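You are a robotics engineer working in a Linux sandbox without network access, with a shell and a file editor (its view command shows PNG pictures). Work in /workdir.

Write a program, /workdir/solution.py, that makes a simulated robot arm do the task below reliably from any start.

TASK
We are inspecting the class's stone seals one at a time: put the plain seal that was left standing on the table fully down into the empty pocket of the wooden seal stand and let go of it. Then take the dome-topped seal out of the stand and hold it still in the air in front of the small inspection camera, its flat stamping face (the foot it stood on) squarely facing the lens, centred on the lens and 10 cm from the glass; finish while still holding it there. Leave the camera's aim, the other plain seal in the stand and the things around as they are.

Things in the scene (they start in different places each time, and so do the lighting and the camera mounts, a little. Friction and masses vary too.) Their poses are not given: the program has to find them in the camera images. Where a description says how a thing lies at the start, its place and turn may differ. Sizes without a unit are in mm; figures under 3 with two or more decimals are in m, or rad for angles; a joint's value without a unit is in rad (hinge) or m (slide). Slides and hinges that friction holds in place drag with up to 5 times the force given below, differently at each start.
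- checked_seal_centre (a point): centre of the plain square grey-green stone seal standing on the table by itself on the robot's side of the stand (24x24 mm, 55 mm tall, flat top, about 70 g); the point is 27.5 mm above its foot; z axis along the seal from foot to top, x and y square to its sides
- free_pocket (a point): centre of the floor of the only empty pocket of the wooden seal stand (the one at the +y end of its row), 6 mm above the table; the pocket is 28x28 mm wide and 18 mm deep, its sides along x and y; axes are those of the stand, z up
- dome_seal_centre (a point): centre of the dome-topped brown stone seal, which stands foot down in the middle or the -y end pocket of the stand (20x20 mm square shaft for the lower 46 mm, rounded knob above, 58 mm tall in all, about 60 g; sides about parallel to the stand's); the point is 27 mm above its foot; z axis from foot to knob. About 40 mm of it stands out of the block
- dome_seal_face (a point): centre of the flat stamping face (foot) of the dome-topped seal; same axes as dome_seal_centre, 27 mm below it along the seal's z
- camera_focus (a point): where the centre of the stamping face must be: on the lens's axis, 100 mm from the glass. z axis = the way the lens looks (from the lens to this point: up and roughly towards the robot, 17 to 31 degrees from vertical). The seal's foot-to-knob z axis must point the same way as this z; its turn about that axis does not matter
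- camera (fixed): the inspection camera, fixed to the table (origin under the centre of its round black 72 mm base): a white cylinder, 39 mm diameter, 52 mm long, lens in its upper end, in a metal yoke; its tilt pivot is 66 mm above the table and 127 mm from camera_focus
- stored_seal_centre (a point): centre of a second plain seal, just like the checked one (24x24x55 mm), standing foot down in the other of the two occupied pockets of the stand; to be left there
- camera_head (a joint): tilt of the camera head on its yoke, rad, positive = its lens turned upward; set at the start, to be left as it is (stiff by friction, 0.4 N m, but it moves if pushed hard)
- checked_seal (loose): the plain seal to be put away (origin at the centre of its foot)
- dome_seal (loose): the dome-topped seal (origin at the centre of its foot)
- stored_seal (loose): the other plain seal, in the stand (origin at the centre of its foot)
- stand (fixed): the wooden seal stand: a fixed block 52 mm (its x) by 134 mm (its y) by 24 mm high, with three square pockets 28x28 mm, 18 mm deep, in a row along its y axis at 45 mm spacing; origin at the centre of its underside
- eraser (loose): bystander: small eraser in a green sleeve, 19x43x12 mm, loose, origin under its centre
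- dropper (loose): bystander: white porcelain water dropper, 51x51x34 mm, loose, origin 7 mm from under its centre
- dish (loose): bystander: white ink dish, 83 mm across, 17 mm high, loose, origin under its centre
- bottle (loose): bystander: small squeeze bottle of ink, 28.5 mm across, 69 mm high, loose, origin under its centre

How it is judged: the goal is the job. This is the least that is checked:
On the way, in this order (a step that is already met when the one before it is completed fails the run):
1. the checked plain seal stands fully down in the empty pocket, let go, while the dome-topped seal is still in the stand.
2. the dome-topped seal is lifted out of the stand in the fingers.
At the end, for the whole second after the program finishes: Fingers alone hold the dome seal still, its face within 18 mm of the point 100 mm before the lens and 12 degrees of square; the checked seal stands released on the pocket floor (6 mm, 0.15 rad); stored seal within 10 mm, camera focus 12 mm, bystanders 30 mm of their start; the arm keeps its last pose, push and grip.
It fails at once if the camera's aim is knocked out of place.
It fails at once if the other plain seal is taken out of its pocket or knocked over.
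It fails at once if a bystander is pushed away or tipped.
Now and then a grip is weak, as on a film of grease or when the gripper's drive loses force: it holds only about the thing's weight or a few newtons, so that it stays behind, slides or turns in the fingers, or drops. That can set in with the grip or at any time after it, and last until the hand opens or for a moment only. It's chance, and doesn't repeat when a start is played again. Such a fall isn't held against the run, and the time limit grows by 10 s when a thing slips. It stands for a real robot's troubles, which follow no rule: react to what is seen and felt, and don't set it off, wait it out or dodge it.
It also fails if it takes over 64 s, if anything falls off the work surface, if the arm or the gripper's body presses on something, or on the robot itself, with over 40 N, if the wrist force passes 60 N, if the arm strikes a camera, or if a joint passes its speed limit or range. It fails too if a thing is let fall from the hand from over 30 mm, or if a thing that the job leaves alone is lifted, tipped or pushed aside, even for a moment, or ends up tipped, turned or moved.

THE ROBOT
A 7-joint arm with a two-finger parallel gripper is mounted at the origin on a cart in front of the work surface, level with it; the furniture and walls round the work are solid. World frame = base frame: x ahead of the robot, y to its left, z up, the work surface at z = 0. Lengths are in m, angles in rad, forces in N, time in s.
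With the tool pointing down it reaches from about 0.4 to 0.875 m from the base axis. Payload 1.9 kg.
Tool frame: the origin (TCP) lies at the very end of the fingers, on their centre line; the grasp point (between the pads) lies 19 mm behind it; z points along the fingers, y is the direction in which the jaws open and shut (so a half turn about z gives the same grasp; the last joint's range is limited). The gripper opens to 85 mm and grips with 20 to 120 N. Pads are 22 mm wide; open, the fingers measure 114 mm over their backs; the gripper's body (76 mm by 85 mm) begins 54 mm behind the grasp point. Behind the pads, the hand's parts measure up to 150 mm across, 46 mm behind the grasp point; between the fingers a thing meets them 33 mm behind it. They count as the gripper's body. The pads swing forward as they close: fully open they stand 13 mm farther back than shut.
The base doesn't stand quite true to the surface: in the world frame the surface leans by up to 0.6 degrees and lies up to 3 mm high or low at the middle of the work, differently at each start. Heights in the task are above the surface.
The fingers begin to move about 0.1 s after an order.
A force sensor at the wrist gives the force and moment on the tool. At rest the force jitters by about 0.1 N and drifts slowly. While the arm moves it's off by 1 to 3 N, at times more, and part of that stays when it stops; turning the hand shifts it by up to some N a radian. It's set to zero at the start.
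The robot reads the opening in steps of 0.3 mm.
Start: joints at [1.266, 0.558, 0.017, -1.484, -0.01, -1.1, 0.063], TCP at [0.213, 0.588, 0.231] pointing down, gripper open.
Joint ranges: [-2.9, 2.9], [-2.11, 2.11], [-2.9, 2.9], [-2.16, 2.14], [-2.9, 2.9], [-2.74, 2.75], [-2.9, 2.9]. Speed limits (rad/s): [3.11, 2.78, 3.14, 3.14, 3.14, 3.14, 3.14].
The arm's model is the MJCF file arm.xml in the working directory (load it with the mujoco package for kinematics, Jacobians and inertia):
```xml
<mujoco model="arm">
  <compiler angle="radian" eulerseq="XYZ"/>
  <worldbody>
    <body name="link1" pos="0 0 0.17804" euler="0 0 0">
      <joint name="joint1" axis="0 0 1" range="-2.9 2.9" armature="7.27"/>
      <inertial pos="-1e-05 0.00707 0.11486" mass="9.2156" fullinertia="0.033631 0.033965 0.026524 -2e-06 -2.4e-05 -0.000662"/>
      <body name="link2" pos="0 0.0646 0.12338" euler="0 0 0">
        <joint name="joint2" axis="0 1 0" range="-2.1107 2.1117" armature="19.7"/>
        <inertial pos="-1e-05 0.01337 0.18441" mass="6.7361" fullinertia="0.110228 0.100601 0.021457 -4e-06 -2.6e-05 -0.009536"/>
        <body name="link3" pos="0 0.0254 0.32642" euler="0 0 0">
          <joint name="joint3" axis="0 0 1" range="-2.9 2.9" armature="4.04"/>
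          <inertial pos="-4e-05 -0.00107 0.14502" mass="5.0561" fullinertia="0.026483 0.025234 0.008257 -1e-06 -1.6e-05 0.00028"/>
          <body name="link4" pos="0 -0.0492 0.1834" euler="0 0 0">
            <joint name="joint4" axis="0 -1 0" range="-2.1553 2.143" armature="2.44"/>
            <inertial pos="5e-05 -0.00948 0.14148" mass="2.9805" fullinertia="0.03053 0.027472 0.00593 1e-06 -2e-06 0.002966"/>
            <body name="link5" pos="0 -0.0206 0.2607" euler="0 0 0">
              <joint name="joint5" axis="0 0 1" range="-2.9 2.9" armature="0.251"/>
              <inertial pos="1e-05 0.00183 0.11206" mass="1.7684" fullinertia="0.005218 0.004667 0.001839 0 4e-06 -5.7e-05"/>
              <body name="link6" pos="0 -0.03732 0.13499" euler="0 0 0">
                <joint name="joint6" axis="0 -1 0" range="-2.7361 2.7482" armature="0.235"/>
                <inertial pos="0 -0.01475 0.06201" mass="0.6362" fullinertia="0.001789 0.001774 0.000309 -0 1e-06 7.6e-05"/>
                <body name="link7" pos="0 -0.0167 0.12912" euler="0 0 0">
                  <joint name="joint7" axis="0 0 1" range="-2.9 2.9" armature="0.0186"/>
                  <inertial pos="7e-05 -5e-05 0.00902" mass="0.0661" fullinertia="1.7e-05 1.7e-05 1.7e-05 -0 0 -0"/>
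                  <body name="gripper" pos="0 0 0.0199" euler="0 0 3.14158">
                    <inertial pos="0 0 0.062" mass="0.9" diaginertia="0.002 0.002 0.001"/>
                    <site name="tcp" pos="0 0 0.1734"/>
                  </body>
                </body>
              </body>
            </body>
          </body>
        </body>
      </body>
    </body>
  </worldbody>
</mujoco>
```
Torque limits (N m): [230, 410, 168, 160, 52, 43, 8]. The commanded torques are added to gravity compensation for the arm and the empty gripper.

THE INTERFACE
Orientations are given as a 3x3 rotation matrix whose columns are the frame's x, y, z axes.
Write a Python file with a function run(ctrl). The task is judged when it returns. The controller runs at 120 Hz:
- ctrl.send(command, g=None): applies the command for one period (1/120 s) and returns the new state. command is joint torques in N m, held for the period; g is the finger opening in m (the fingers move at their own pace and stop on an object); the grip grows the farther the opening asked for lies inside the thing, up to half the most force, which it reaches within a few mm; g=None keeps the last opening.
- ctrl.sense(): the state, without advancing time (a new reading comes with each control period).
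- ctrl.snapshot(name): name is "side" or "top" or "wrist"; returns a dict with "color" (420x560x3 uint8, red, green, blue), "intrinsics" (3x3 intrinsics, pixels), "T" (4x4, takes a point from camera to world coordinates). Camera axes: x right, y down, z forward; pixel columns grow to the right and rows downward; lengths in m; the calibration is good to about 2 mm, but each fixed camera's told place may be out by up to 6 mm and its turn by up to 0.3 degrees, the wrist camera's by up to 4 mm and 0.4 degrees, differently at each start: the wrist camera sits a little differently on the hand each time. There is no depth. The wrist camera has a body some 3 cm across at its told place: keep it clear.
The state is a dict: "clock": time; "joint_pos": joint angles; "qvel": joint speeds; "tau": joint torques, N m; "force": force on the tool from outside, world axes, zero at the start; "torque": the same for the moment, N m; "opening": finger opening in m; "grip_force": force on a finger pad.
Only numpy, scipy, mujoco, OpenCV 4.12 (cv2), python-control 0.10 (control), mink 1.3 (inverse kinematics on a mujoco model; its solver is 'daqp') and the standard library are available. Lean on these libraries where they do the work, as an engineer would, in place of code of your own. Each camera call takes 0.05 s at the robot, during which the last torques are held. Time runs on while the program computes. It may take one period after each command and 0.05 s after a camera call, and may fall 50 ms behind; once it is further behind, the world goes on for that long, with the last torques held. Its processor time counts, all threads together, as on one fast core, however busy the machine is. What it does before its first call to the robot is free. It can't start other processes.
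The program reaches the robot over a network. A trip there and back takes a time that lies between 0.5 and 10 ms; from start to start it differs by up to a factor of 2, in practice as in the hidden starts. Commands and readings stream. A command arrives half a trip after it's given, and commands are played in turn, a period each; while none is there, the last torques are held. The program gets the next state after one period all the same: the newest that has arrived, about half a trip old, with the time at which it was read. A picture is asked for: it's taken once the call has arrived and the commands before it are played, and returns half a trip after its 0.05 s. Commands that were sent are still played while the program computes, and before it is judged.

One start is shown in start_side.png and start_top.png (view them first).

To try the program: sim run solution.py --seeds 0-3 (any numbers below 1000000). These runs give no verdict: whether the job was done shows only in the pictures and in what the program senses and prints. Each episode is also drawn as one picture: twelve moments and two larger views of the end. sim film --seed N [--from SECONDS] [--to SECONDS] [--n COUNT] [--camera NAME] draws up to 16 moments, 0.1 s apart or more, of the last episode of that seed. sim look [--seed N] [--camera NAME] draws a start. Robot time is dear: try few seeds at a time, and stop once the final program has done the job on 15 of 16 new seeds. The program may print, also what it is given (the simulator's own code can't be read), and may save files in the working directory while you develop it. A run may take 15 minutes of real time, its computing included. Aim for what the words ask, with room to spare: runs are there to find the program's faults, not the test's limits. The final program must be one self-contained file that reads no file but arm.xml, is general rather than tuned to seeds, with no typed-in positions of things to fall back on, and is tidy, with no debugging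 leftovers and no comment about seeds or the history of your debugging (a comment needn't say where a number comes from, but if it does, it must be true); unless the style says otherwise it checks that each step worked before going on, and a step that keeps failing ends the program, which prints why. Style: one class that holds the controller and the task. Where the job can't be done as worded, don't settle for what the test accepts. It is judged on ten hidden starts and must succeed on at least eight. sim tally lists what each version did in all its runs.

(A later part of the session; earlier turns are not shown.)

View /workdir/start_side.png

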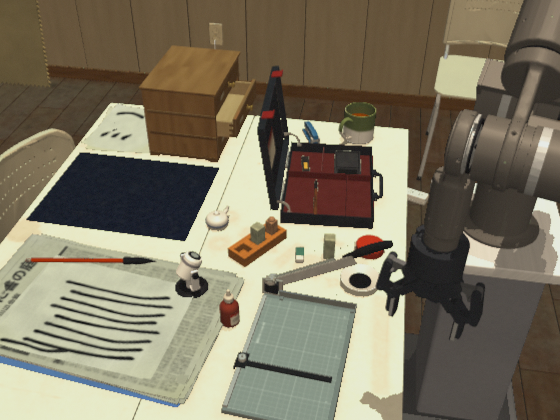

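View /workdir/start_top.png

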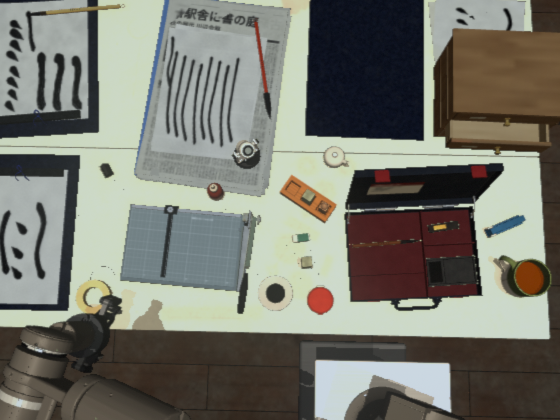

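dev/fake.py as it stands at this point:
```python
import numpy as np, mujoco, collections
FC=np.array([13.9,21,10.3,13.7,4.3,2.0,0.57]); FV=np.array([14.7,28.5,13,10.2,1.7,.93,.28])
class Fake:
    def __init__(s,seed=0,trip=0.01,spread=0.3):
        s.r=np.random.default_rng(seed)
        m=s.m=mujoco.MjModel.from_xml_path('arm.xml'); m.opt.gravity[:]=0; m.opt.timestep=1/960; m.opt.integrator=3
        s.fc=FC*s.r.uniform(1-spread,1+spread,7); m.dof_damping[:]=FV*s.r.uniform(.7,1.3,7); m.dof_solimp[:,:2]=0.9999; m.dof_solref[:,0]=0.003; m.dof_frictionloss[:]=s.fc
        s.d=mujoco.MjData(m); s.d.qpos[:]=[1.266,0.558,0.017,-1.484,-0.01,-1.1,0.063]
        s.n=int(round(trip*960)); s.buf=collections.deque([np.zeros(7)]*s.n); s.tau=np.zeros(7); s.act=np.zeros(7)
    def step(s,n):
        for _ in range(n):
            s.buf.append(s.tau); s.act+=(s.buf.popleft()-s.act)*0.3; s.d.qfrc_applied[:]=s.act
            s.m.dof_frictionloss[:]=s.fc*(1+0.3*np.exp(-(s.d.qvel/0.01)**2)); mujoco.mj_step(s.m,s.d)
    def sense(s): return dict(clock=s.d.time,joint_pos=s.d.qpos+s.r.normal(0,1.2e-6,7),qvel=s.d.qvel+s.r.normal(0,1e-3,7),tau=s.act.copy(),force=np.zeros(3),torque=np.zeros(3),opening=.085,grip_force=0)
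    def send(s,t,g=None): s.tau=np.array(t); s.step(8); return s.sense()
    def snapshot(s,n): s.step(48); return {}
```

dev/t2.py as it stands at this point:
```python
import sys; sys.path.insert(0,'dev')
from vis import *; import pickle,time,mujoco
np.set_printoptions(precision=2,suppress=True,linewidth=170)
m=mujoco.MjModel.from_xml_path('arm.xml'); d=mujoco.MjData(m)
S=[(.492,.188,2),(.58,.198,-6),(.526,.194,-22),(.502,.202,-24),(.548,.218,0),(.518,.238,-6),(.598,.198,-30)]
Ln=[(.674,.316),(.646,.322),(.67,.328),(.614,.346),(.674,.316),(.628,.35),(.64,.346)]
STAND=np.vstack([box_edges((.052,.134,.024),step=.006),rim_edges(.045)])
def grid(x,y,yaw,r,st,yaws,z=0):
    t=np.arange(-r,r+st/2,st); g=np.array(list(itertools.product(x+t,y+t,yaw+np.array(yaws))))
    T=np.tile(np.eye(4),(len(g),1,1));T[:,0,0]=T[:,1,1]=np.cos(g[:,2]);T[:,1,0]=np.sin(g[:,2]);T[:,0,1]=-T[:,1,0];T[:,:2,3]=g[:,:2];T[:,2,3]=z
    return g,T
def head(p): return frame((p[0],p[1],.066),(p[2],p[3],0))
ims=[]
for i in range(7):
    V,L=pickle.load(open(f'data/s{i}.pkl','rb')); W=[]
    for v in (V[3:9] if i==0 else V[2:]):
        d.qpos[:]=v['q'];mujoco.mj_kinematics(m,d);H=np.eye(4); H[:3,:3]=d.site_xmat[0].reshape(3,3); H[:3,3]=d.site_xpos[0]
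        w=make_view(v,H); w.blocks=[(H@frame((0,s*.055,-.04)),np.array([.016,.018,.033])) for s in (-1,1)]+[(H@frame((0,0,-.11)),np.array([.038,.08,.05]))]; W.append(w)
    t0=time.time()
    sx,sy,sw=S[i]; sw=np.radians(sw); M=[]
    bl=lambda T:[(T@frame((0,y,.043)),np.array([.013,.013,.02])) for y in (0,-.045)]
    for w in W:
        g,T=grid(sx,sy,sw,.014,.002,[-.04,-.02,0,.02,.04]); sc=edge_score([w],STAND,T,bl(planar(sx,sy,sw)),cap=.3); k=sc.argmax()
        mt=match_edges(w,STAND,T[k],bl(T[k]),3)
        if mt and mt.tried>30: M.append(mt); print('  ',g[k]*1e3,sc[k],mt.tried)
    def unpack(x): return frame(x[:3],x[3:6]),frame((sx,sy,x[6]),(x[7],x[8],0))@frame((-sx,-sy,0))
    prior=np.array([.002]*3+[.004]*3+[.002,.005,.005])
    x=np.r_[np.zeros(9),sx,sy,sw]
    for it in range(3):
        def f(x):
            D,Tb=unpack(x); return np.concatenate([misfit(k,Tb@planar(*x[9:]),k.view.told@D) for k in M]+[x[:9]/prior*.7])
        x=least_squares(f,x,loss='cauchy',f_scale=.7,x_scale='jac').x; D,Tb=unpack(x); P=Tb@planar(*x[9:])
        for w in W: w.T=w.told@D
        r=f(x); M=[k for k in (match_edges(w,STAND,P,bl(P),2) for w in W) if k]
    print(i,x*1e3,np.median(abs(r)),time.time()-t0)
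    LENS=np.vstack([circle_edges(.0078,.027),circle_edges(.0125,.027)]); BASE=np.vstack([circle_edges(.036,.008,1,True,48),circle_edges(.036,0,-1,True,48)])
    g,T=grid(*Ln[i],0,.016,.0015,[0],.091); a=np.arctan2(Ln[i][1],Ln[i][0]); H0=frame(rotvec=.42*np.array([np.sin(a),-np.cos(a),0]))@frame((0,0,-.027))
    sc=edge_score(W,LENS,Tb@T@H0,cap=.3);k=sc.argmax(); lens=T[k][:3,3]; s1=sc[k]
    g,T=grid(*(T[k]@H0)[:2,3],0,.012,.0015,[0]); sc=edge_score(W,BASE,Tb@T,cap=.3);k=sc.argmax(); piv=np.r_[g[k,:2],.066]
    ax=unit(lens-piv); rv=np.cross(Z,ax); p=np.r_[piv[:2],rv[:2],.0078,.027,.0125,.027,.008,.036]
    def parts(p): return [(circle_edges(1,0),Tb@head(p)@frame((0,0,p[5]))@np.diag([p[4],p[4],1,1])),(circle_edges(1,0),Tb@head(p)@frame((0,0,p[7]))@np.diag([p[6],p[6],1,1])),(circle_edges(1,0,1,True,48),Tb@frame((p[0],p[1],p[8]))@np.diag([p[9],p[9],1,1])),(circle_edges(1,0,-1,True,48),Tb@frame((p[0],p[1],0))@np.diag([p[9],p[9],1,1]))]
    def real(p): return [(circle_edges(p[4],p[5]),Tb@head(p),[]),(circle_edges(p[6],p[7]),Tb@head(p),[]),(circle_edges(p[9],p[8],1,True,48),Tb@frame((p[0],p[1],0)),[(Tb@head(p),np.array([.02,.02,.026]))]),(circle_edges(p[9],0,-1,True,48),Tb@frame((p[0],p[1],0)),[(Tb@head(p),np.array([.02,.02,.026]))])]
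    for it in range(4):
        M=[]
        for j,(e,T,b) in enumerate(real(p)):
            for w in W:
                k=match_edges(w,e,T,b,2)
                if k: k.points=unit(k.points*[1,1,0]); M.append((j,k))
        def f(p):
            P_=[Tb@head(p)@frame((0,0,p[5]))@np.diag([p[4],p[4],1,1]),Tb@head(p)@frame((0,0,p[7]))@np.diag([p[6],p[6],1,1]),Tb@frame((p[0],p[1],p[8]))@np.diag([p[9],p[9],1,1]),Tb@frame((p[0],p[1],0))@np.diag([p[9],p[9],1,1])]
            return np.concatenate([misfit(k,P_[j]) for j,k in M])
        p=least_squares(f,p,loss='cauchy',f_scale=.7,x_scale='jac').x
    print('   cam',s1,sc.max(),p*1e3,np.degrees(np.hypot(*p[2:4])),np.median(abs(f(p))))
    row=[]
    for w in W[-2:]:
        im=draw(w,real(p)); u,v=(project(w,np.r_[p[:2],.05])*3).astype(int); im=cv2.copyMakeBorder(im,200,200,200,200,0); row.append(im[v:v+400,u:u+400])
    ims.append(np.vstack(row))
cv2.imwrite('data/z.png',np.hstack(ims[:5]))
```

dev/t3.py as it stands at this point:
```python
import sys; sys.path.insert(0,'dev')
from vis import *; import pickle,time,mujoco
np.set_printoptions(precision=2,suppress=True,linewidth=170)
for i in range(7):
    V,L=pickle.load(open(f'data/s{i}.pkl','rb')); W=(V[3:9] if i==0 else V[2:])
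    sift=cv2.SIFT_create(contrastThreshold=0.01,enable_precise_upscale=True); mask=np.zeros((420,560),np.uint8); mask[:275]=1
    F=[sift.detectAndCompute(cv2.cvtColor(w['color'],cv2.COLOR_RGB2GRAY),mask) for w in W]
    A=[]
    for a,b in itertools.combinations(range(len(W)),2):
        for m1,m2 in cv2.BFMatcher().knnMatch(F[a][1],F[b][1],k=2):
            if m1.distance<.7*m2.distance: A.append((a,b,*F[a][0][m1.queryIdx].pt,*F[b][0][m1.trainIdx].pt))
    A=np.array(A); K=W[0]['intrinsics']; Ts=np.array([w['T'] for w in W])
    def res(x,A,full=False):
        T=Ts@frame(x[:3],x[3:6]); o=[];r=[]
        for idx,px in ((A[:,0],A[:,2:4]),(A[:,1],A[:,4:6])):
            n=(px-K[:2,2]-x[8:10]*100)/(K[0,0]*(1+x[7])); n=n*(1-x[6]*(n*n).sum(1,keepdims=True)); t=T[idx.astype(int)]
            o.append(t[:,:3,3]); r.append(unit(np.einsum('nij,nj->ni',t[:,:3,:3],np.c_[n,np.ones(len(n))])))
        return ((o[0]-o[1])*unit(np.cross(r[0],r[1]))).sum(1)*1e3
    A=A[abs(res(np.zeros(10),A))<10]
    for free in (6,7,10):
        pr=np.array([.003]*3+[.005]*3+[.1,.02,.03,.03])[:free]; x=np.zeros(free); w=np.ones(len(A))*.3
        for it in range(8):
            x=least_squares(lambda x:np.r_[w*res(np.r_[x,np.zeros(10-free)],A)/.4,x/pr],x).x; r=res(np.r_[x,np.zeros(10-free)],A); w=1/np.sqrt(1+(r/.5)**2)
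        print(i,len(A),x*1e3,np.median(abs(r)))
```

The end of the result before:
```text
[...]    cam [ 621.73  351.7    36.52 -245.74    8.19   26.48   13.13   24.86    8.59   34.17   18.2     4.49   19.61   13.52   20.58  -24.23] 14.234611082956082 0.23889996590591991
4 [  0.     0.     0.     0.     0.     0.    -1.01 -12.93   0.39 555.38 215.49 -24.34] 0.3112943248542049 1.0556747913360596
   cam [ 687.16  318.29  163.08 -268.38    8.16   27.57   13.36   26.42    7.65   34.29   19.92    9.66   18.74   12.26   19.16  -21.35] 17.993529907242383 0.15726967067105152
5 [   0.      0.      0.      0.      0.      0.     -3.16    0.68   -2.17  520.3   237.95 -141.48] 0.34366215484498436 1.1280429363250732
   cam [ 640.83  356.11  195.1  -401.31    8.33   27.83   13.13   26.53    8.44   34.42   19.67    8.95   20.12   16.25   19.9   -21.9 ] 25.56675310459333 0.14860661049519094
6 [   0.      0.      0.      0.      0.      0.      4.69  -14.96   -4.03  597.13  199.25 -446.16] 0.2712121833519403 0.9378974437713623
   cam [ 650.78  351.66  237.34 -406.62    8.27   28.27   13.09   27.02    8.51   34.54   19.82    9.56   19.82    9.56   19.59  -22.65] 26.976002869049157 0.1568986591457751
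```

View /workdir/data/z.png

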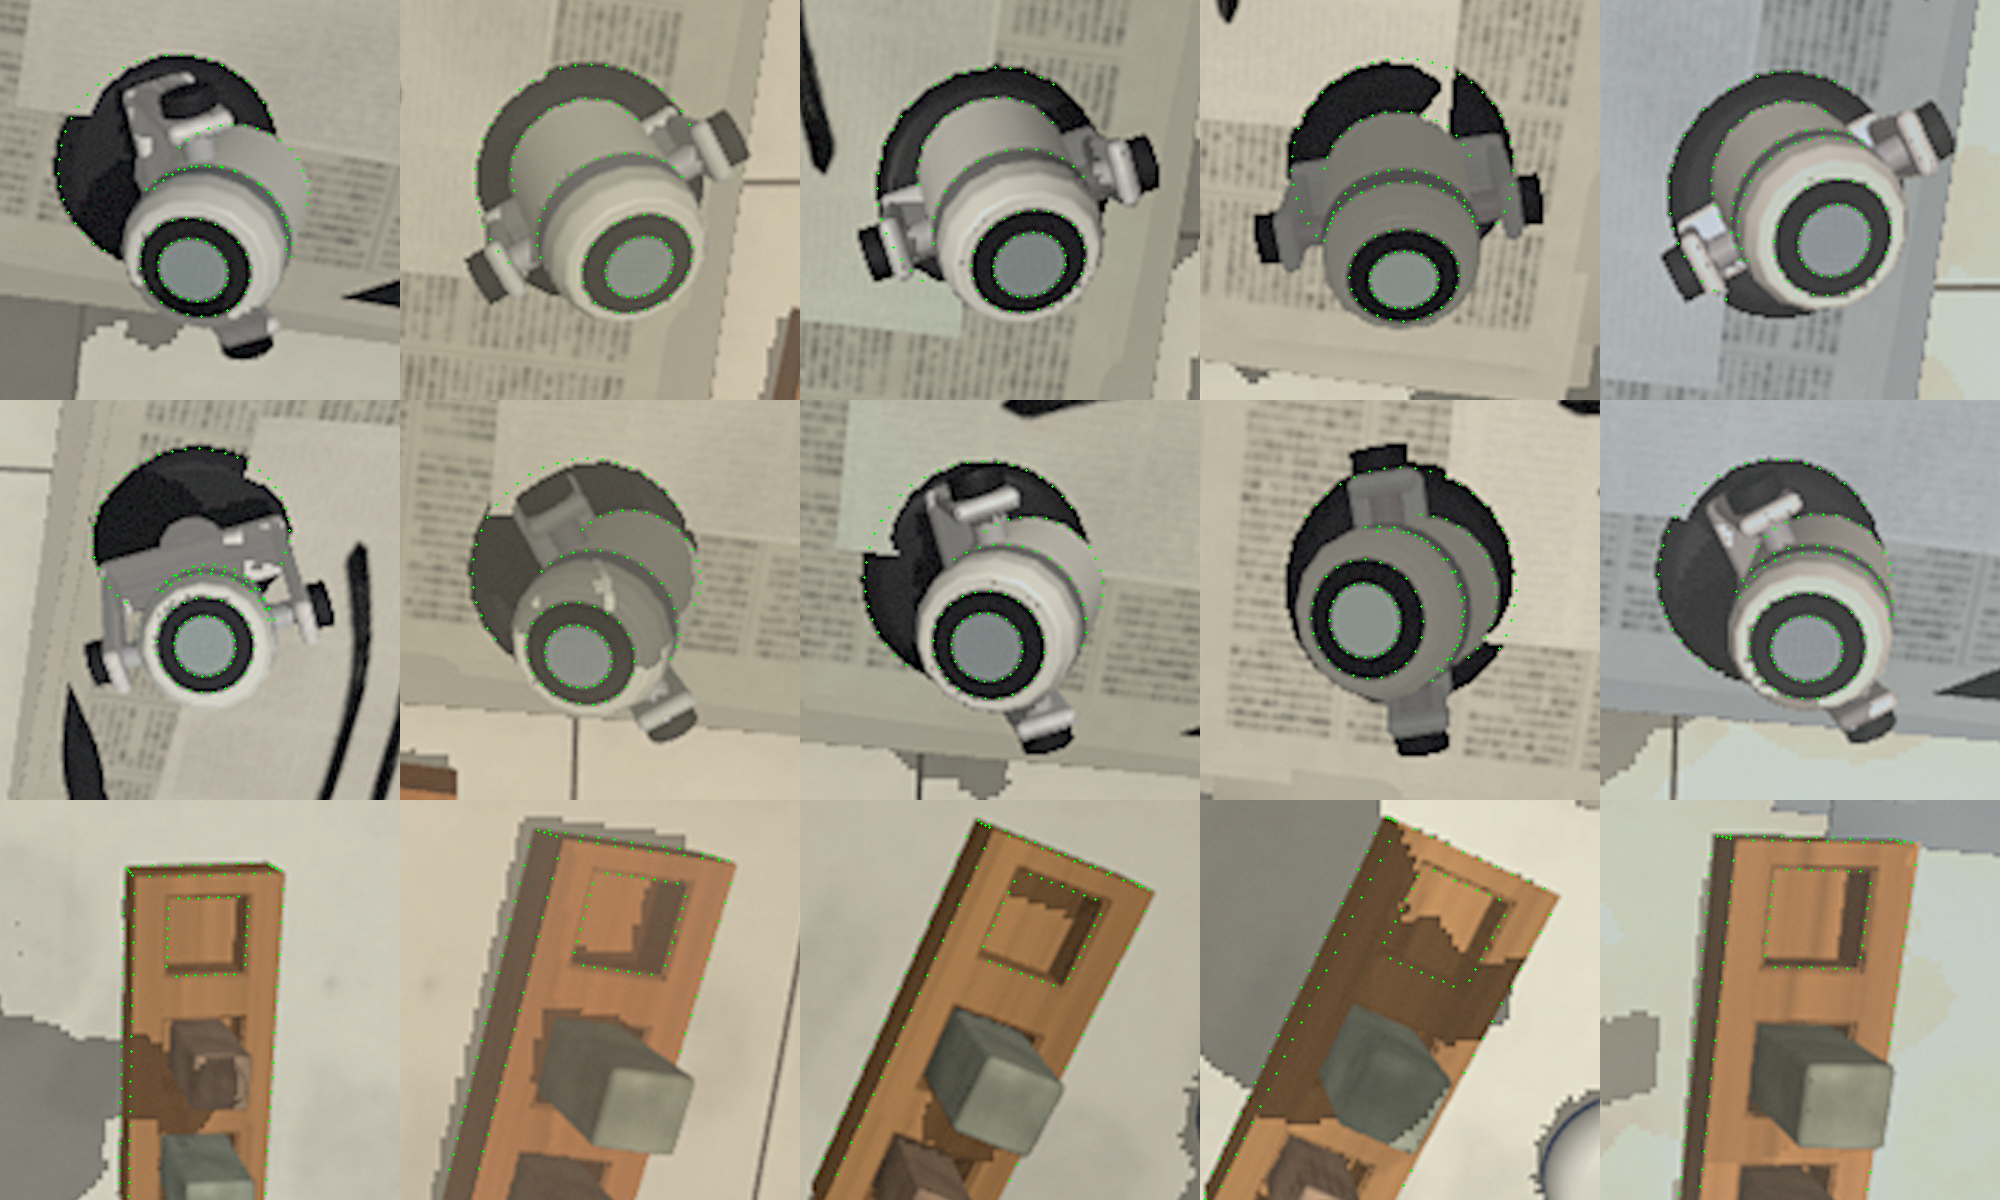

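```bash
cd /workdir; cat > solution.py <<'E'
"""Put the plain seal into the stand, then show the dome seal to the inspection camera.

The top camera gives rough places. Wrist pictures calibrate the wrist camera's mount and
give exact poses, by fitting edge models of the things to them. Poses are 4x4 matrices;
a seal's frame has its origin at the centre of its foot and z towards its top.
"""
import itertools
from types import SimpleNamespace

import cv2
import mink
import mujoco
import numpy as np
from scipy.interpolate import CubicSpline
from scipy.optimize import least_squares
from scipy.spatial.transform import Rotation

X, Y, Z = np.eye(3)
inv = np.linalg.inv

# Servo
DT = 1 / 120
BANDWIDTH = 22.0
DRY_FRICTION = np.array([13.8, 21.5, 10.0, 13.7, 4.1, 2.0, 0.56])
VISCOUS_FRICTION = np.array([14.7, 28.5, 13.0, 10.2, 1.7, 0.93, 0.28])
DEADBAND = np.array([2, 2, 2, 3, 5, 5, 15]) * 1e-4
JOINT_SPEED = np.array([1.2, 1.2, 1.2, 1.4, 1.8, 1.8, 2.2])

# Scene and task
STAND_SIZE = np.array([0.052, 0.134, 0.024])
POCKET_FLOOR = 0.006
POCKET_PITCH = 0.045
PIVOT_HEIGHT = 0.066
PIVOT_TO_GLASS = 0.027
PIVOT_TO_FOCUS = 0.127
FULL_OPENING = 0.085
GRASP_HEIGHT = 0.027    # fingertips above a seal's foot
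TOUCH_FORCE = 7.0
ATTEMPTS = 4


# ---------------------------------------------------------------- geometry

def frame(position=(0, 0, 0), rotvec=(0, 0, 0)):
    """Pose, or stack of poses, from position and rotation vector."""
    position, rotvec = np.broadcast_arrays(np.array(position, float), np.array(rotvec, float))
    T = np.zeros(position.shape[:-1] + (4, 4))
    T[..., :3, :3] = Rotation.from_rotvec(rotvec.copy()).as_matrix()
    T[..., :3, 3], T[..., 3, 3] = position, 1
    return T


def upright(p):
    """Pose from (x, y, z, yaw)."""
    p = np.asarray(p)
    return frame(p[..., :3], p[..., 3:] * Z)


def leaning(p):
    """Pose from (x, y, z, turn about x, turn about y)."""
    p = np.asarray(p)
    return frame(p[..., :3], p[..., 3:4] * X + p[..., 4:5] * Y)


def in_jaws(p):
    """Pose from (x, z, turn about y): the ways a thing can move between the pads."""
    p = np.asarray(p)
    return frame(p[..., :1] * X + p[..., 1:2] * Z, p[..., 2:] * Y)


def apply(T, points):
    return points @ T[..., :3, :3].swapaxes(-1, -2) + (T[..., None, :3, 3] if T.ndim > 2 else T[:3, 3])


def raised(T, height):
    return frame(height * Z) @ T


def unit(v):
    return v / (np.linalg.norm(v, axis=-1, keepdims=True) + 1e-12)


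def heading(v):
    return np.arctan2(v[1], v[0])


def angle(a, b):
    return np.arccos(np.clip(a @ b, -1, 1))


def turn_between(A, B):
    return Rotation.from_matrix(B[:3, :3] @ A[:3, :3].T).as_rotvec()


def span(reach, step):
    return np.linspace(-reach, reach, 2 * round(reach / step) + 1)


def combinations(*axes):
    return np.stack(np.meshgrid(*axes, indexing='ij'), -1).reshape(-1, len(axes))


FLIP = frame(rotvec=np.pi * X)


# ------------------------------------------------------------- edge models
# A model has a row per edge point: place, direction, normals of the two faces that meet there.

def box_edges(size, step=0.004):
    """Edges of a box standing on the origin."""
    half, rows = np.array(size) / 2, []
    for i, s1, s2 in itertools.product(range(3), (-1, 1), (-1, 1)):
        along, n1, n2 = np.roll(np.eye(3), -i, 0) * [[1], [s1], [s2]]
        middle = (n1 + n2) * half + half[2] * Z
        for t in np.linspace(-half[i], half[i], round(size[i] / step) + 2)[1:-1]:
            rows.append([middle + t * along, along, n1, n2])
    return np.array(rows)


def circle_edges(radius, z, on_side=False, count=32):
    """A circle about the z axis, lying on an end face or running round a cylinder's side."""
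    rows = []
    for a in np.arange(count) * 2 * np.pi / count:
        radial = np.array([np.cos(a), np.sin(a), 0])
        normal = radial if on_side else Z
        rows.append([radius * radial + z * Z, np.cross(Z, radial), normal, normal])
    return np.array(rows)


STAND_EDGES = box_edges(STAND_SIZE, 0.006)
LENS_EDGES = np.vstack([circle_edges(0.0082, PIVOT_TO_GLASS), circle_edges(0.0131, 0.0258)])
HEAD_EDGES = np.vstack([LENS_EDGES, circle_edges(0.0198, 0.009, True), circle_edges(0.0193, -0.0225, True)])
BASE_EDGES = circle_edges(0.0343, 0.007 - PIVOT_HEIGHT, count=64)
PLAIN = SimpleNamespace(name='plain seal', width=0.024, height=0.055, edges=box_edges((0.0235, 0.0235, 0.055)))
DOME = SimpleNamespace(name='dome seal', width=0.020, height=0.058, edges=box_edges((0.0197, 0.0197, 0.046)))


def seal_box(seal, pose):
    """A box is its centre pose and its half sizes."""
    return pose @ frame(seal.height / 2 * Z), np.array([seal.width, seal.width, seal.height]) / 2


def stand_box(pose):
    return pose @ frame(STAND_SIZE[2] / 2 * Z), STAND_SIZE / 2 - 0.001


def hand_boxes(hand, opening):
    """Fingers, their linkage and the gripper's body."""
    tip = -0.013 * (opening / FULL_OPENING) ** 2
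    boxes = [((0, 0, -0.123), (0.038, 0.043, 0.05))]
    for side in (-1, 1):
        boxes.append(((0, side * (opening / 2 + 0.008), tip - 0.022), (0.012, 0.0075, 0.022)))
        boxes.append(((0, side * (opening / 4 + 0.032), tip - 0.07), (0.019, 0.026, 0.028)))
    return [(hand @ frame(centre), np.array(half)) for centre, half in boxes]


# ------------------------------------------------------------------ vision

def make_view(shot, blocks=()):
    """Prepare a picture. Its colour channels are log brightness, redness and yellowness."""
    log = cv2.GaussianBlur(np.log(shot['color'].astype(np.float32) + 6), (0, 0), 0.7)
    colour = cv2.transform(log, np.float32([[1 / 3, 1 / 3, 1 / 3], [1, -1, 0], [0.5, 0.5, -1]]))
    feature = colour * np.float32([1, 4, 4])    # colour edges count more: shadows have none
    soft = cv2.GaussianBlur(feature, (0, 0), 1.0)
    slope = np.stack([cv2.Sobel(soft, -1, 1, 0), cv2.Sobel(soft, -1, 0, 1)], 2) / 8
    return SimpleNamespace(K=shot['intrinsics'], T=shot['T'], picture=shot['color'], colour=colour,
                           feature=feature, slope=slope, blocks=list(blocks))


def project(view, points):
    c = (points - view.T[:3, 3]) @ (view.T[:3, :3] @ view.K.T)
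    return c[..., :2] / np.maximum(c[..., 2:], 1e-3)


def in_picture(view, px):
    height, width = view.colour.shape[:2]
    return (px[..., 0] > 4) & (px[..., 0] < width - 5) & (px[..., 1] > 4) & (px[..., 1] < height - 5)


def sample(image, px):
    """Interpolate the image at a two-dimensional array of pixels."""
    return cv2.remap(image, px.astype(np.float32), None, cv2.INTER_LINEAR, borderMode=cv2.BORDER_REPLICATE)


def colour_at(view, point):
    return sample(view.colour, project(view, point)[None, None])[0, 0]


def hidden(view, points, boxes):
    """Which points lie behind one of the boxes or behind the hand."""
    eye, out = view.T[:3, 3], np.zeros(len(points), bool)
    for T, half in [*boxes, *view.blocks]:
        origin = ((eye - T[:3, 3]) @ T[:3, :3])[:, None]
        ray = T[:3, :3].T @ (points - eye).T + 1e-12
        t1, t2 = (-half[:, None] - origin) / ray, (half[:, None] - origin) / ray
        near, far = np.minimum(t1, t2).max(0), np.maximum(t1, t2).min(0)
        out |= (near < far) & (near < 1) & (far > 0)
    return out


def visible_edges(view, edges, poses, boxes):
    """Mask of the visible model points, and their pixels and edge normals in the picture."""
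    points = apply(poses, edges[:, 0])
    eye = (view.T[:3, 3] - poses[..., :3, 3])[..., None, :] @ poses[..., :3, :3]
    facing = [(eye @ edges[:, k].T)[..., 0, :] > (edges[:, 0] * edges[:, k]).sum(1) for k in (2, 3)]
    px = project(view, points)
    seen = (facing[0] | facing[1]) & in_picture(view, px)
    seen[seen] = ~hidden(view, points[seen], boxes)
    ahead = apply(poses, edges[:, 0] + 1e-3 * edges[:, 1])[seen]
    return seen, px[seen], unit(project(view, ahead) - px[seen])[:, ::-1] * [1, -1]


def edge_score(views, edges, poses, boxes=(), contrast=0.08):
    """How well the pictures' edges bear out each pose, from 0 to 1."""
    total = count = 0
    for view in views:
        seen, px, normal = visible_edges(view, edges, poses, boxes)
        u, v = np.rint(px).astype(int).T
        g, n = view.slope[v, u], normal.astype(np.float32)
        across = np.linalg.norm(g[:, 0] * n[:, :1] + g[:, 1] * n[:, 1:], axis=1)
        along = np.linalg.norm(g[:, 1] * n[:, :1] - g[:, 0] * n[:, 1:], axis=1)
        score = np.zeros(seen.shape)
        score[seen] = np.tanh(np.maximum(across - along, 0) / contrast)
        total, count = total + score.sum(-1), count + seen.sum(-1)
    return total / np.maximum(count, 0.25 * len(edges))


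def match_edges(view, edges, pose, boxes, radius):
    """Pair visible model points with the picture's edges within some pixels of them."""
    seen, px, normal = visible_edges(view, edges, pose, boxes)
    if not len(px):
        return None
    offsets, along = span(radius + 1, 0.5), normal[:, ::-1] * [1, -1]
    strip = np.mean([sample(view.feature, (px + k * along)[:, None] + offsets[:, None] * normal[:, None])
                     for k in range(-2, 3)], 0)
    strength = np.linalg.norm(strip[:, 2:] - strip[:, :-2], axis=-1)
    left, mid, right, offsets = strength[:, :-2], strength[:, 1:-1], strength[:, 2:], offsets[2:-2]
    peak = (mid >= left) & (mid > right) & (mid > 0.04)
    exact = offsets + 0.25 * (left - right) / np.minimum(left - 2 * mid + right, -1e-6)
    best = (peak * np.sqrt(mid) * np.exp(-0.5 * (offsets / radius) ** 2)).argmax(1)
    target = px + exact[np.arange(len(px)), best, None] * normal
    found = peak.any(1)
    return SimpleNamespace(view=view, points=edges[seen, 0][found], normal=normal[found],
                           px=target[found], tried=len(px))


def robust_fit(residual, start, x0, sigma, scale, rounds):
    """Reweighted least squares that shrugs off outliers, with a Gaussian prior about x0."""
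    x = start
    for _ in range(rounds):
        weight = 1 / np.hypot(scale, residual(x))
        x = least_squares(lambda p: np.r_[weight * residual(p), (p - x0) / sigma], x,
                          method='lm', x_scale=sigma, max_nfev=2 * len(x) + 3).x
    return x


def fit_edges(views, parts, x0, sigma):
    """Refine parameters x0 so that the parts, each (edges, pose function, hiding boxes), fit the views.

    Returns the parameters and the share of visible model points that lie on an edge.
    """
    x = x0 = np.array(x0, float)
    for radius in (3, 2, 1.5):
        matches = [[m for view in views if (m := match_edges(view, edges, place(x), boxes, radius))]
                   for edges, place, boxes in parts]

        def misfit(p):
            poses = [place(p) for _, place, _ in parts]
            return np.concatenate([[]] + [((project(m.view, apply(pose, m.points)) - m.px) * m.normal).sum(1)
                                          for pose, group in zip(poses, matches) for m in group])

        x = robust_fit(misfit, x, x0, np.array(sigma), 0.7, 2)
    tried = sum(m.tried for group in matches for m in group)
    return x, (np.abs(misfit(x)) < 1).sum() / max(tried, 20)


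def mount_error(views):
    """Correction to the wrist camera's pose that makes the rays of matched features meet."""
    sift, found, pairs = cv2.SIFT_create(600, contrastThreshold=0.01, enable_precise_upscale=True), [], []
    for view in views:
        above_fingers = view.picture[:270]
        keys, descriptors = sift.detectAndCompute(cv2.cvtColor(above_fingers, cv2.COLOR_RGB2GRAY), None)
        found.append((unit(np.array([(*k.pt, 1) for k in keys]) @ inv(view.K).T), descriptors))
    for a, b in itertools.combinations(range(len(views)), 2):
        good = [m for m, second in cv2.BFMatcher().knnMatch(found[a][1], found[b][1], k=2)
                if m.distance < 0.7 * second.distance]
        pairs.append((views[a].T, found[a][0][[m.queryIdx for m in good]],
                      views[b].T, found[b][0][[m.trainIdx for m in good]]))

    def gaps(x):
        error, out = frame(x[:3], x[3:]), []
        for A, rays_a, B, rays_b in pairs:
            A, B = A @ error, B @ error
            out.append(unit(np.cross(rays_a @ A[:3, :3].T, rays_b @ B[:3, :3].T)) @ (A - B)[:3, 3])
        return np.concatenate(out)

    x = np.zeros(6)
    for scale in (3e-3, 1e-3, 3e-4):
        x = robust_fit(gaps, x, np.zeros(6), np.repeat([0.003, 0.005], 3), scale, 2)
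    if (np.abs(gaps(x)) < 5e-4).sum() < 30:
        raise RuntimeError('too few matching features to calibrate the wrist camera')
    return frame(x[:3], x[3:])


MAP_STEP = 0.002


def overhead_map(view, centre, reach, z):
    """The picture laid out on the level plane at height z: points and colours."""
    ticks = span(reach, MAP_STEP)
    grid = combinations(centre[0] + ticks, centre[1] + ticks, [z]).reshape(len(ticks), len(ticks), 3)
    return grid, sample(view.colour, project(view, grid))


def ring_mean(image, inner, outer):
    n = int(outer / MAP_STEP) + 1
    radius = np.hypot(*np.mgrid[-n:n + 1, -n:n + 1]) * MAP_STEP
    kernel = ((radius >= inner) & (radius <= outer)).astype(np.float32)
    return cv2.filter2D(image, -1, kernel / kernel.sum())


def best_places(score, grid, count):
    peak = score == cv2.dilate(score, np.ones((15, 15)))
    return grid[peak][np.argsort(-score[peak])[:count]]


def spot_stand(top):
    """Rough (x, y, z, yaw) of the stand: the orange patch of its size, +y at its empty end."""
    grid, colour = overhead_map(top, 0.45 * X, 0.6, 0.02)
    colour -= np.median(colour[colour[..., 0] > np.percentile(colour[..., 0], 80)], axis=0)
    light, red, yellow = np.moveaxis(colour, -1, 0)
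    orange = np.uint8((red > 0.2) & (yellow > 0.3) & (yellow > 0.7 * red) & (light > -1.3))
    patches, _ = cv2.findContours(orange, cv2.RETR_EXTERNAL, cv2.CHAIN_APPROX_SIMPLE)
    rects = [cv2.minAreaRect(patch) for patch in patches]
    errors = [np.abs(np.sort(rect[1]) * MAP_STEP - STAND_SIZE[:2]).max() for rect in rects]
    if min(errors, default=1) > 0.015:
        raise RuntimeError('the stand is not in the top picture')
    corners = grid[0, 0, :2] + cv2.boxPoints(rects[np.argmin(errors)])[:, ::-1] * MAP_STEP
    short_side = min(corners[1] - corners[0], corners[2] - corners[1], key=np.linalg.norm)
    options = [np.r_[corners.mean(0), 0, heading(sign * short_side)] for sign in (1, -1)]

    def woodiness(option):
        points = combinations(span(0.008, 0.004), POCKET_PITCH + span(0.008, 0.004), [0.03])
        return sample(top.colour, project(top, apply(upright(option), points))[None])[..., 2].mean()

    return max(options, key=woodiness)


def spot_lens(top, near):
    """Rough place of the lens: glass in a black ring in a white ring, over a black base."""
    grid, colour = overhead_map(top, near, 0.4, PIVOT_HEIGHT + 0.025)
    light = colour[..., 0].copy()
    glass, ring, body = (ring_mean(light, *radii) for radii in ((0, 0.005), (0.009, 0.012), (0.015, 0.019)))
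    base = ring_mean(light, 0.04, 0.05) - ring_mean(light, 0.023, 0.032)
    return best_places(np.minimum(np.minimum(glass, body) - ring, base), grid, 1)[0]


def spot_seals(top, stand, tint):
    """Rough places where a seal of this tint may stand on bare table, likeliest first."""
    grid, colour = overhead_map(top, stand[:3, 3], 0.3, 0.04)
    inside, around = ring_mean(colour, 0, 0.008), ring_mean(colour, 0.022, 0.03)
    likeness = np.exp(-0.5 * ((inside[..., 1:] - tint) ** 2).sum(-1) / 0.06 ** 2)
    contrast = around - inside
    score = likeness * np.clip(np.minimum(contrast[..., 0] / 4, contrast[..., 1] - contrast[..., 2]), 0, None)
    local = np.abs(apply(inv(stand), grid))
    score[(local[..., :2] < STAND_SIZE[:2] / 2 + 0.012).all(-1)] = 0
    return best_places(score, grid, 3)


# ------------------------------------------------------ controller and task

class SealInspector:
    """Servos the arm and carries out the task."""

    def __init__(self, ctrl):
        self.ctrl = ctrl
        self.model = mujoco.MjModel.from_xml_path('arm.xml')
        self.model.opt.gravity[:] = 0    # the robot compensates gravity itself
        self.data = mujoco.MjData(self.model)
        self.ik = mink.Configuration(self.model)
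        self.tool_task = mink.FrameTask('tcp', 'site', position_cost=1.0, orientation_cost=0.5)
        self.posture_task = mink.PostureTask(self.model, cost=[1e-3, 1e-3, 5e-3, 1e-3, 1e-3, 1e-3, 1e-3])
        self.limits = [mink.ConfigurationLimit(self.model, min_distance_from_limits=0.04)]
        self.state = ctrl.sense()
        self.q = self.state['joint_pos'].copy()    # joint reference
        self.boost = np.zeros(7)
        self.opening = FULL_OPENING
        self.mount = np.eye(4)

    # ---- motion

    def tool_pose(self, q):
        self.ik.update(q)
        return self.ik.get_transform_frame_to_world('tcp', 'site').as_matrix()

    @property
    def hand(self):
        return self.tool_pose(self.state['joint_pos'])

    def servo(self, v=np.zeros(7), a=np.zeros(7)):
        """One period of computed-torque control about self.q, with friction compensation."""
        q, speed = self.state['joint_pos'], self.state['qvel']
        error = self.q - 2 * DT * v - q    # the reading is older than the reference
        self.data.qpos[:], self.data.qvel[:] = q, v
        self.data.qacc[:] = a + BANDWIDTH ** 2 * error + 1.6 * BANDWIDTH * (v - speed)
        mujoco.mj_inverse(self.model, self.data)
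        # Dry friction is countered in the wanted direction, and more so while a joint sticks.
        wanted = (v / 12 + error) / DEADBAND
        stuck = (np.abs(speed) < 0.004) & (np.abs(wanted) > 1.3)
        self.boost = np.where(stuck, np.minimum(self.boost + 6 * DT, 0.8), 0.3 * self.boost)
        share = np.where(np.abs(v) > 0.002, 1.0, 0.8) + self.boost
        friction = VISCOUS_FRICTION * v + DRY_FRICTION * share * np.clip(wanted, -1, 1)
        self.state = self.ctrl.send(self.data.qfrc_inverse + friction, self.opening)

    def hold(self, seconds):
        for _ in range(round(seconds / DT)):
            self.servo()

    def rest(self):
        """Settle, then leave the arm to its friction, which holds it while the program computes."""
        for _ in range(60):
            self.servo()
            if np.abs(self.state['qvel']).max() < 0.01:
                break
        for _ in range(3):
            self.state = self.ctrl.send(np.zeros(7), self.opening)

    def plan(self, goal, q):
        """Joint knots along the straight way from q to the goal pose, or None if it can't be followed."""
        start, knots = self.tool_pose(q), [q]
        shift, turn = goal[:3, 3] - start[:3, 3], turn_between(start, goal)
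        count = int(max(np.linalg.norm(shift) / 0.04, np.linalg.norm(turn) / 0.2)) + 3
        for s in np.arange(1, count + 1) / count:
            pose = frame(start[:3, 3] + s * shift, s * turn) @ frame(-start[:3, 3]) @ start
            self.tool_task.set_target(mink.SE3.from_matrix(pose))
            for _ in range(8):
                self.posture_task.set_target(self.ik.q)
                step = mink.solve_ik(self.ik, [self.tool_task, self.posture_task], 1.0, 'daqp', limits=self.limits)
                self.ik.integrate_inplace(step, 1.0)
                if np.abs(step).max() < 2e-3:
                    break
            if np.abs(self.tool_task.compute_error(self.ik)).max() > 1e-3 or np.abs(self.ik.q - knots[-1]).max() > 0.6:
                return None
            knots.append(self.ik.q)
        return np.array(knots)

    def move(self, goal, speed=0.6, stop=None):
        """Move the tool straight to a pose. Returns False if stop() ended the move early."""
        knots = self.plan(goal, self.q)
        if knots is None:
            raise RuntimeError(f'the arm cannot reach {goal[:3, 3].round(3)}')
        path = CubicSpline(np.linspace(0, 1, len(knots)), knots)
        rates = np.abs(path(path.x, 1)).max(0)
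        distance = np.linalg.norm(goal[:3, 3] - self.tool_pose(self.q)[:3, 3])
        duration = max(1.875 * distance / speed, 1.875 * (rates / JOINT_SPEED).max(),
                       1.8 * np.sqrt(distance), 0.9 * np.sqrt(rates.max()), 0.25)
        t, pace, braking = 0.0, 1.0, False
        while t < 1 and pace > 0:
            braking = braking or bool(stop and stop())
            if braking:
                pace = max(pace - DT / max(0.4 * distance / duration, DT), 0)
            t = min(t + pace * DT / duration, 1)
            s = t ** 3 * (10 - 15 * t + 6 * t * t)    # minimum jerk
            ds = 30 * (t * (1 - t)) ** 2 * pace / duration
            dds = 60 * t * (1 - t) * (1 - 2 * t) * (pace / duration) ** 2
            self.q = path(s)
            self.servo(path(s, 1) * ds, path(s, 2) * ds ** 2 + path(s, 1) * dds)
        return not braking

    def move_until_touch(self, goal, speed):
        """Move until the wrist feels a new force. Returns whether it did."""
        self.hold(0.05)
        before = self.state['force']
        return not self.move(goal, speed, lambda: np.linalg.norm(self.state['force'] - before) > TOUCH_FORCE)

    def set_fingers(self, opening):
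        """Order an opening and wait until the fingers have stopped."""
        self.opening = opening
        self.hold(0.15)
        for _ in range(20):
            before = self.state['opening']
            self.hold(0.07)
            if abs(self.state['opening'] - before) < 4e-4:
                break

    def holding(self, seal):
        return abs(self.state['opening'] - seal.width) < 0.004

    # ---- seeing

    def look(self):
        self.rest()
        shot = self.ctrl.snapshot('wrist')
        self.state = self.ctrl.sense()
        view = make_view(shot, hand_boxes(self.hand, self.state['opening']))
        view.T = view.T @ self.mount
        return view

    def look_at(self, point, yaw, distance, tilt=0.0):
        """Take a wrist picture of a point that lies this far beyond the fingertips."""
        self.move(upright([*point, yaw]) @ frame(rotvec=tilt * Y) @ FLIP @ frame((-0.02, 0.019, -distance)))
        return self.look()

    def survey(self):
        """Find the stand, the seals and the inspection camera's focus."""
        top = make_view(self.ctrl.snapshot('top'))
        rough = spot_stand(top)
        stand = upright(rough)
        tints = {y: colour_at(top, apply(stand, np.array([0, y, 0.055])))[1:] for y in (0, -POCKET_PITCH)}
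        stored_y, dome_y = sorted(tints, key=lambda y: tints[y][0])
        places = spot_seals(top, stand, tints[stored_y])
        lens = spot_lens(top, rough)

        pocket = apply(stand, POCKET_PITCH * Y)
        views = [self.look_at(lens - 0.03 * Z, np.pi / 2, 0.15, tilt=0.3),
                 self.look_at(lens - 0.03 * Z, 0.2, 0.14),
                 self.look_at(pocket, 0.2, 0.19),
                 self.look_at((rough[:3] + pocket + places[0] * [1, 1, 0]) / 3, np.pi / 2, 0.19)]
        self.mount = mount_error(views)
        for view in views:
            view.T = view.T @ self.mount
        self.views = views

        self.locate_stand(views[2:], rough)
        self.stored = self.pocket(stored_y)
        self.dome_pocket = self.pocket(dome_y)
        self.locate_focus(views[:2], lens)
        tries = [self.locate_standing(views[2:], PLAIN, upright([*place[:2], self.stand[2, 3], 0]), 0.016, np.pi / 4)
                 for place in places + self.stand[:3, 3] - rough[:3]]
        plain, support = max(tries, key=lambda found: found[1])
        if support < 0.5:
            raise RuntimeError('the plain seal was not found on the table')
        return plain

    def pocket(self, y):
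        return self.stand @ frame((0, y, POCKET_FLOOR))

    def locate_stand(self, views, rough):
        def seals(p):
            return [(upright(p) @ frame((0, -POCKET_PITCH / 2, 0.043)), np.array([0.014, 0.037, 0.02]))]

        guesses = rough + combinations(span(0.016, 0.002), span(0.016, 0.002), [0], span(0.04, 0.04))
        best = guesses[edge_score(views, STAND_EDGES[::2], upright(guesses), seals(rough), 0.3).argmax()]
        fit, support = fit_edges(views, [(STAND_EDGES, upright, seals(best))], best, [0.01, 0.01, 0.003, 0.1])
        if support < 0.5:
            raise RuntimeError('the stand was not found in the wrist pictures')
        self.stand = upright(fit)

    def locate_focus(self, views, lens):
        """Find the lens, then the lean of the head behind it, and from these the focus pose."""
        towards_robot = 0.42 * np.cross(Z, unit(-lens * [1, 1, 0]))
        places = lens + combinations(span(0.018, 0.0015), span(0.018, 0.0015), span(0.003, 0.003))
        to_pivot = frame(-PIVOT_TO_GLASS * Z)
        lens = places[edge_score(views, LENS_EDGES[::3], frame(places, towards_robot) @ to_pivot, (), 0.3).argmax()]
        leans = towards_robot + combinations(span(0.36, 0.03), span(0.36, 0.03), [0])
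        heads = frame(lens, leans) @ to_pivot
        best = (edge_score(views, HEAD_EDGES, heads) + edge_score(views, BASE_EDGES, frame(heads[:, :3, 3]))).argmax()
        head_box = heads[best], np.array([0.02, 0.02, 0.026])
        parts = [(HEAD_EDGES, leaning, ()), (BASE_EDGES, lambda p: frame(p[:3]), [head_box])]
        fit, support = fit_edges(views, parts, np.r_[heads[best, :3, 3], leans[best, :2]], [0.005] * 3 + [0.2] * 2)
        self.focus = leaning(fit) @ frame(PIVOT_TO_FOCUS * Z)
        if support < 0.45 or not 12 < np.degrees(angle(self.focus[:3, 2], Z)) < 36:
            raise RuntimeError('the inspection camera was not found in the wrist pictures')

    def locate_standing(self, views, seal, near, reach, turn):
        """Pose of an upright seal within reach and turn of a guess, and its edge support."""
        boxes = [stand_box(self.stand), seal_box(PLAIN, self.stored)]
        guesses = combinations(span(reach, 0.002), span(reach, 0.002), [0], span(turn, 0.13))
        best = guesses[edge_score(views, seal.edges[::2], near @ upright(guesses), boxes).argmax()]
        parts = [(seal.edges, lambda p: near @ upright(p), boxes)]
        fit, support = fit_edges(views, parts, best, [0.005, 0.005, 0.001, 0.2])
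        return near @ upright(fit), support

    def locate_in_hand(self, seal, expected):
        """Pose of the held seal in the tool frame, or None if it isn't seen there."""
        view, middle = self.look(), frame(GRASP_HEIGHT * Z)
        if not self.holding(seal):
            return None
        hand = self.hand

        def place(p):
            return hand @ expected @ middle @ in_jaws(p) @ inv(middle)

        boxes = [stand_box(self.stand)]
        guesses = combinations(span(0.008, 0.002), np.arange(-0.028, 0.016, 0.002), span(0.4, 0.1))
        score = edge_score([view], seal.edges[::2], place(guesses), boxes)
        best = guesses[(score - np.linalg.norm(guesses * [4, 2, 0.1], axis=1)).argmax()]
        fit, support = fit_edges([view], [(seal.edges, place, boxes)], best, [0.002, 0.002, 0.05])
        return inv(hand) @ place(fit) if support > 0.4 else None

    # ---- handling

    def grasp(self, seal, pose, reach):
        """Take a close look at an upright seal and grip it. Returns its pose in the tool frame."""
        grip = frame(GRASP_HEIGHT * Z) @ FLIP
        self.opening = seal.width + 0.03
        self.move(raised(pose @ grip, 0.075))
        pose, support = self.locate_standing([self.look(), *self.views[2:]], seal, pose, reach, 0.13)
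        if support < 0.4:
            return None
        self.opening = seal.width + 0.02
        self.move(raised(pose @ grip, 0.045))
        if self.move_until_touch(pose @ grip, 0.12):
            return None
        self.set_fingers(seal.width - 0.01)
        return inv(grip) if self.holding(seal) else None

    def run(self):
        plain = self.survey()
        pocket = self.pocket(POCKET_PITCH) @ frame(rotvec=np.pi / 2 * Z)
        plain = max((plain @ frame(rotvec=k * np.pi / 2 * Z) for k in range(4)), key=lambda T: T[1, 0])
        held = self.grasp(PLAIN, plain, 0.002)
        self.move(raised(self.hand, 0.075))
        self.locate_in_hand(PLAIN, held)
        self.move(raised(pocket, 0.075) @ inv(held))
        self.move(raised(pocket, 0.028) @ inv(held))
        self.locate_in_hand(PLAIN, held)
        print('touch', self.move_until_touch(raised(pocket, -0.004) @ inv(held), 0.04), (inv(pocket) @ self.hand @ held)[:3, 3] * 1e3)
        self.set_fingers(0.04)
        self.move(raised(self.hand, 0.07))
        self.locate_standing([self.look()], PLAIN, pocket, 0.002, 0.13)
        held = self.grasp(DOME, self.dome_pocket @ frame(rotvec=np.pi / 2 * Z), 0.004)
        self.move(raised(self.hand, 0.08))
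        self.locate_in_hand(DOME, held)
        goal = self.focus @ frame(rotvec=np.pi / 2 * Z)
        self.move(goal @ inv(held))
        self.locate_in_hand(DOME, held)
        self.hold(0.3)


def run(ctrl):
    try:
        SealInspector(ctrl).run()
    except RuntimeError as reason:
        print('Stopped:', reason)
E
cat > dev/dbg.py <<'E'
import sys,glob,pickle,os; sys.path.insert(0,'.')
import numpy as np, cv2
import solution as S
np.set_printoptions(precision=1,suppress=True,linewidth=170)
def run(ctrl):
    rec=dict(shots=[],fits=[],log=[])
    class P:
        def sense(s): return ctrl.sense()
        def send(s,t,g=None):
            r=ctrl.send(t,g); rec['log'].append((r['clock'],*r['joint_pos'],*r['force'],r['opening'],r['grip_force'],g)); return r
        def snapshot(s,n):
            o=ctrl.snapshot(n); rec['shots'].append(dict(o,name=n,state=ctrl.sense())); return o
    fe=S.fit_edges
    def fit(views,parts,x0,sigma):
        x,sup=fe(views,parts,x0,sigma); name=sys._getframe(1).f_code.co_name
        rec['fits'].append((name,ctrl.sense()['clock'],sup,[(v.picture,v.K,v.T,v.blocks) for v in views],[(e,pl(x),b) for e,pl,b in parts],x))
        return x,sup
    S.fit_edges=fit
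    me=S.mount_error
    def m(v):
        r=me(v); print('mount',r[:3,3]*1e3,S.turn_between(np.eye(4),r)*1e3); return r
    S.mount_error=m
    def fmt(r):
        if isinstance(r,np.ndarray) and r.shape==(4,4): return f'{r[:3,3]*1e3} z{(r[:3,2]*100).round()} h{np.degrees(S.heading(r[:3,0])):.0f}'
        if isinstance(r,tuple): return ' '.join(map(fmt,r))
        if isinstance(r,float): return f'{r:.2f}'
        return str(r)[:60]
    def wrap(n):
        f=getattr(S.SealInspector,n)
        def g(s,*a,**k):
            r=f(s,*a,**k); ex=''
            if n=='locate_stand': ex=fmt(s.stand)
            if n=='locate_focus': ex=fmt(s.focus)
            if n.startswith('locate') and rec['fits']: ex+=f' sup {rec["fits"][-1][2]:.2f}'
            if n=='set_fingers': ex=f'{s.state["opening"]*1e3:.1f} {s.state["grip_force"]:.0f}N'
            if n=='move_until_touch': ex=f'{(s.hand[:3,3]-a[0][:3,3])*1e3}'
            print(f'{ctrl.sense()["clock"]:.1f} {n}',fmt(r),ex); return r
        setattr(S.SealInspector,n,g)
    for n in list(vars(S.SealInspector)):
        if n.startswith(('locate','grasp','set_fingers','move_until','search','stand_up','seat','put_','present','choose')): wrap(n)
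    if os.path.exists('dev/hook.py'): exec(open('dev/hook.py').read(),dict(S=S,np=np))
    try: S.run(P())
    finally:
        n=len(glob.glob('data/r*.pkl')); pickle.dump(rec,open(f'data/r{n}.pkl','wb')); print('saved',n)
E
cat > dev/show.py <<'E'
import sys,pickle; sys.path.insert(0,'.')
from solution import *
rec=pickle.load(open(f'data/r{sys.argv[1]}.pkl','rb')); tiles=[]
t0,t1=(map(float,sys.argv[2:4]) if len(sys.argv)>2 else (0,1e3))
for name,t,sup,views,parts,x in rec['fits']:
  if not t0<=t<=t1: continue
  for pic,K,T,bl in views[:2 if name in('locate_stand','locate_focus') else 1]:
    v=make_view(dict(color=pic,intrinsics=K,T=T),bl); im=cv2.resize(pic[...,::-1],None,fx=2,fy=2,interpolation=cv2.INTER_CUBIC); im=(255*(im/255)**.7).astype(np.uint8)
    for e,p,b in parts:
        for u in visible_edges(v,e,p,b)[1]: cv2.circle(im,tuple(np.rint(u*2+.5).astype(int)),1,(0,255,0),-1)
    u,w=np.clip(project(v,apply(parts[0][1],parts[0][0][:,0]).mean(0))*2,0,(1119,839)).astype(int)
    im=cv2.copyMakeBorder(im,180,180,180,180,0)[w:w+360,u:u+360].copy(); cv2.putText(im,f'{name} {t:.1f} {sup:.2f}',(3,15),0,.5,(0,255,255)); tiles.append(im)
tiles=tiles[-20:]
while len(tiles)%5: tiles.append(tiles[0]*0)
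cv2.imwrite('data/z.png',np.vstack([np.hstack(tiles[i:i+5]) for i in range(0,len(tiles),5)]))
E
python - <<'E'
import sys;sys.path[:0]=['.','dev']
from solution import *; import pickle,time
from fake import Fake
np.set_printoptions(precision=3,suppress=True)
for i in range(7):
    V,L=pickle.load(open(f'data/s{i}.pkl','rb')); t0=time.time(); top=make_view(V[0]); r=spot_stand(top); stand=upright(r)
    tints = {y: colour_at(top, apply(stand, np.array([0, y, 0.055])))[1:] for y in (0, -POCKET_PITCH)}
    sy,dy=sorted(tints, key=lambda y: tints[y][0])
    print(r,dy,spot_lens(top,r),spot_seals(top,stand,tints[sy])[:,:2].ravel(),time.time()-t0)
s=SealInspector(Fake(0,.01,0))
for p,y,d,t in (([.67,.32,.06],1.57,.15,.3),([.67,.32,.06],.2,.14,0),([.5,.24,0],.2,.19,0),([.45,.2,0],1.57,.19,0),([.38,.16,0],1.57,.027,0)):
    g=upright([*p, y]) @ frame(rotvec=t * Y) @ FLIP @ frame((-0.02, 0.019, -d)); t0=time.time(); s.plan(g,s.q); t0=time.time()-t0; s.move(g); s.rest(); print(s.state['clock'],t0,s.q,(s.hand-g)[:3,3]*1e3,g[:3,3])
E
```

```text
[0.492 0.188 0.    0.031] 0 [0.672 0.316 0.091] [0.402 0.252 0.358 0.158 0.538 0.406] 0.6059677600860596
[ 0.58   0.199  0.    -0.142] -0.045 [0.644 0.321 0.091] [0.49  0.227 0.52  0.469 0.54  0.317] 0.3618922233581543
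[ 0.526  0.194  0.    -0.359] -0.045 [0.668 0.326 0.091] [0.448 0.194 0.55  0.304 0.548 0.402] 0.32071638107299805
[ 0.503  0.203  0.    -0.414] -0.045 [0.595 0.339 0.091] [ 0.395  0.143  0.419  0.255  0.277 -0.029] 0.3011898994445801
[0.548 0.217 0.    0.   ] -0.045 [0.672 0.313 0.091] [0.366 0.195 0.516 0.443 0.59  0.099] 0.29556798934936523
[ 0.518  0.238  0.    -0.149] 0 [0.284 0.636 0.091] [0.404 0.196 0.528 0.402 0.552 0.134] 0.32293152809143066
[ 0.598  0.198  0.    -0.44 ] 0 [0.638 0.346 0.091] [0.402 0.154 0.524 0.424 0.612 0.1  ] 0.30866456031799316
2.2999999999999496 0.02048969268798828 [ 0.6    0.986  0.025 -0.782 -0.264 -1.553 -0.926] [-0.312  0.413 -0.04 ] [0.689 0.345 0.209]
3.3833333333332214 0.007409572601318359 [ 0.472  0.759  0.004 -1.197 -0.003 -1.185  0.276] [0.16  0.089 0.113] [0.654 0.297 0.2  ]
4.399999999999831 0.0062999725341796875 [ 0.49   0.451 -0.006 -1.798  0.003 -0.893  0.283] [0.532 0.359 0.162] [0.484 0.217 0.19 ]
5.691666666666424 0.005690097808837891 [ 0.419  0.401  0.02  -1.88  -0.01  -0.861 -1.126] [ 0.141 -0.17  -0.096] [0.469 0.18  0.19 ]
7.10833333333301 0.007392168045043945 [ 0.577  0.661 -0.223 -2.112  0.354 -0.404 -1.497] [ 0.008 -0.123  0.234] [0.399 0.14  0.027]
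```

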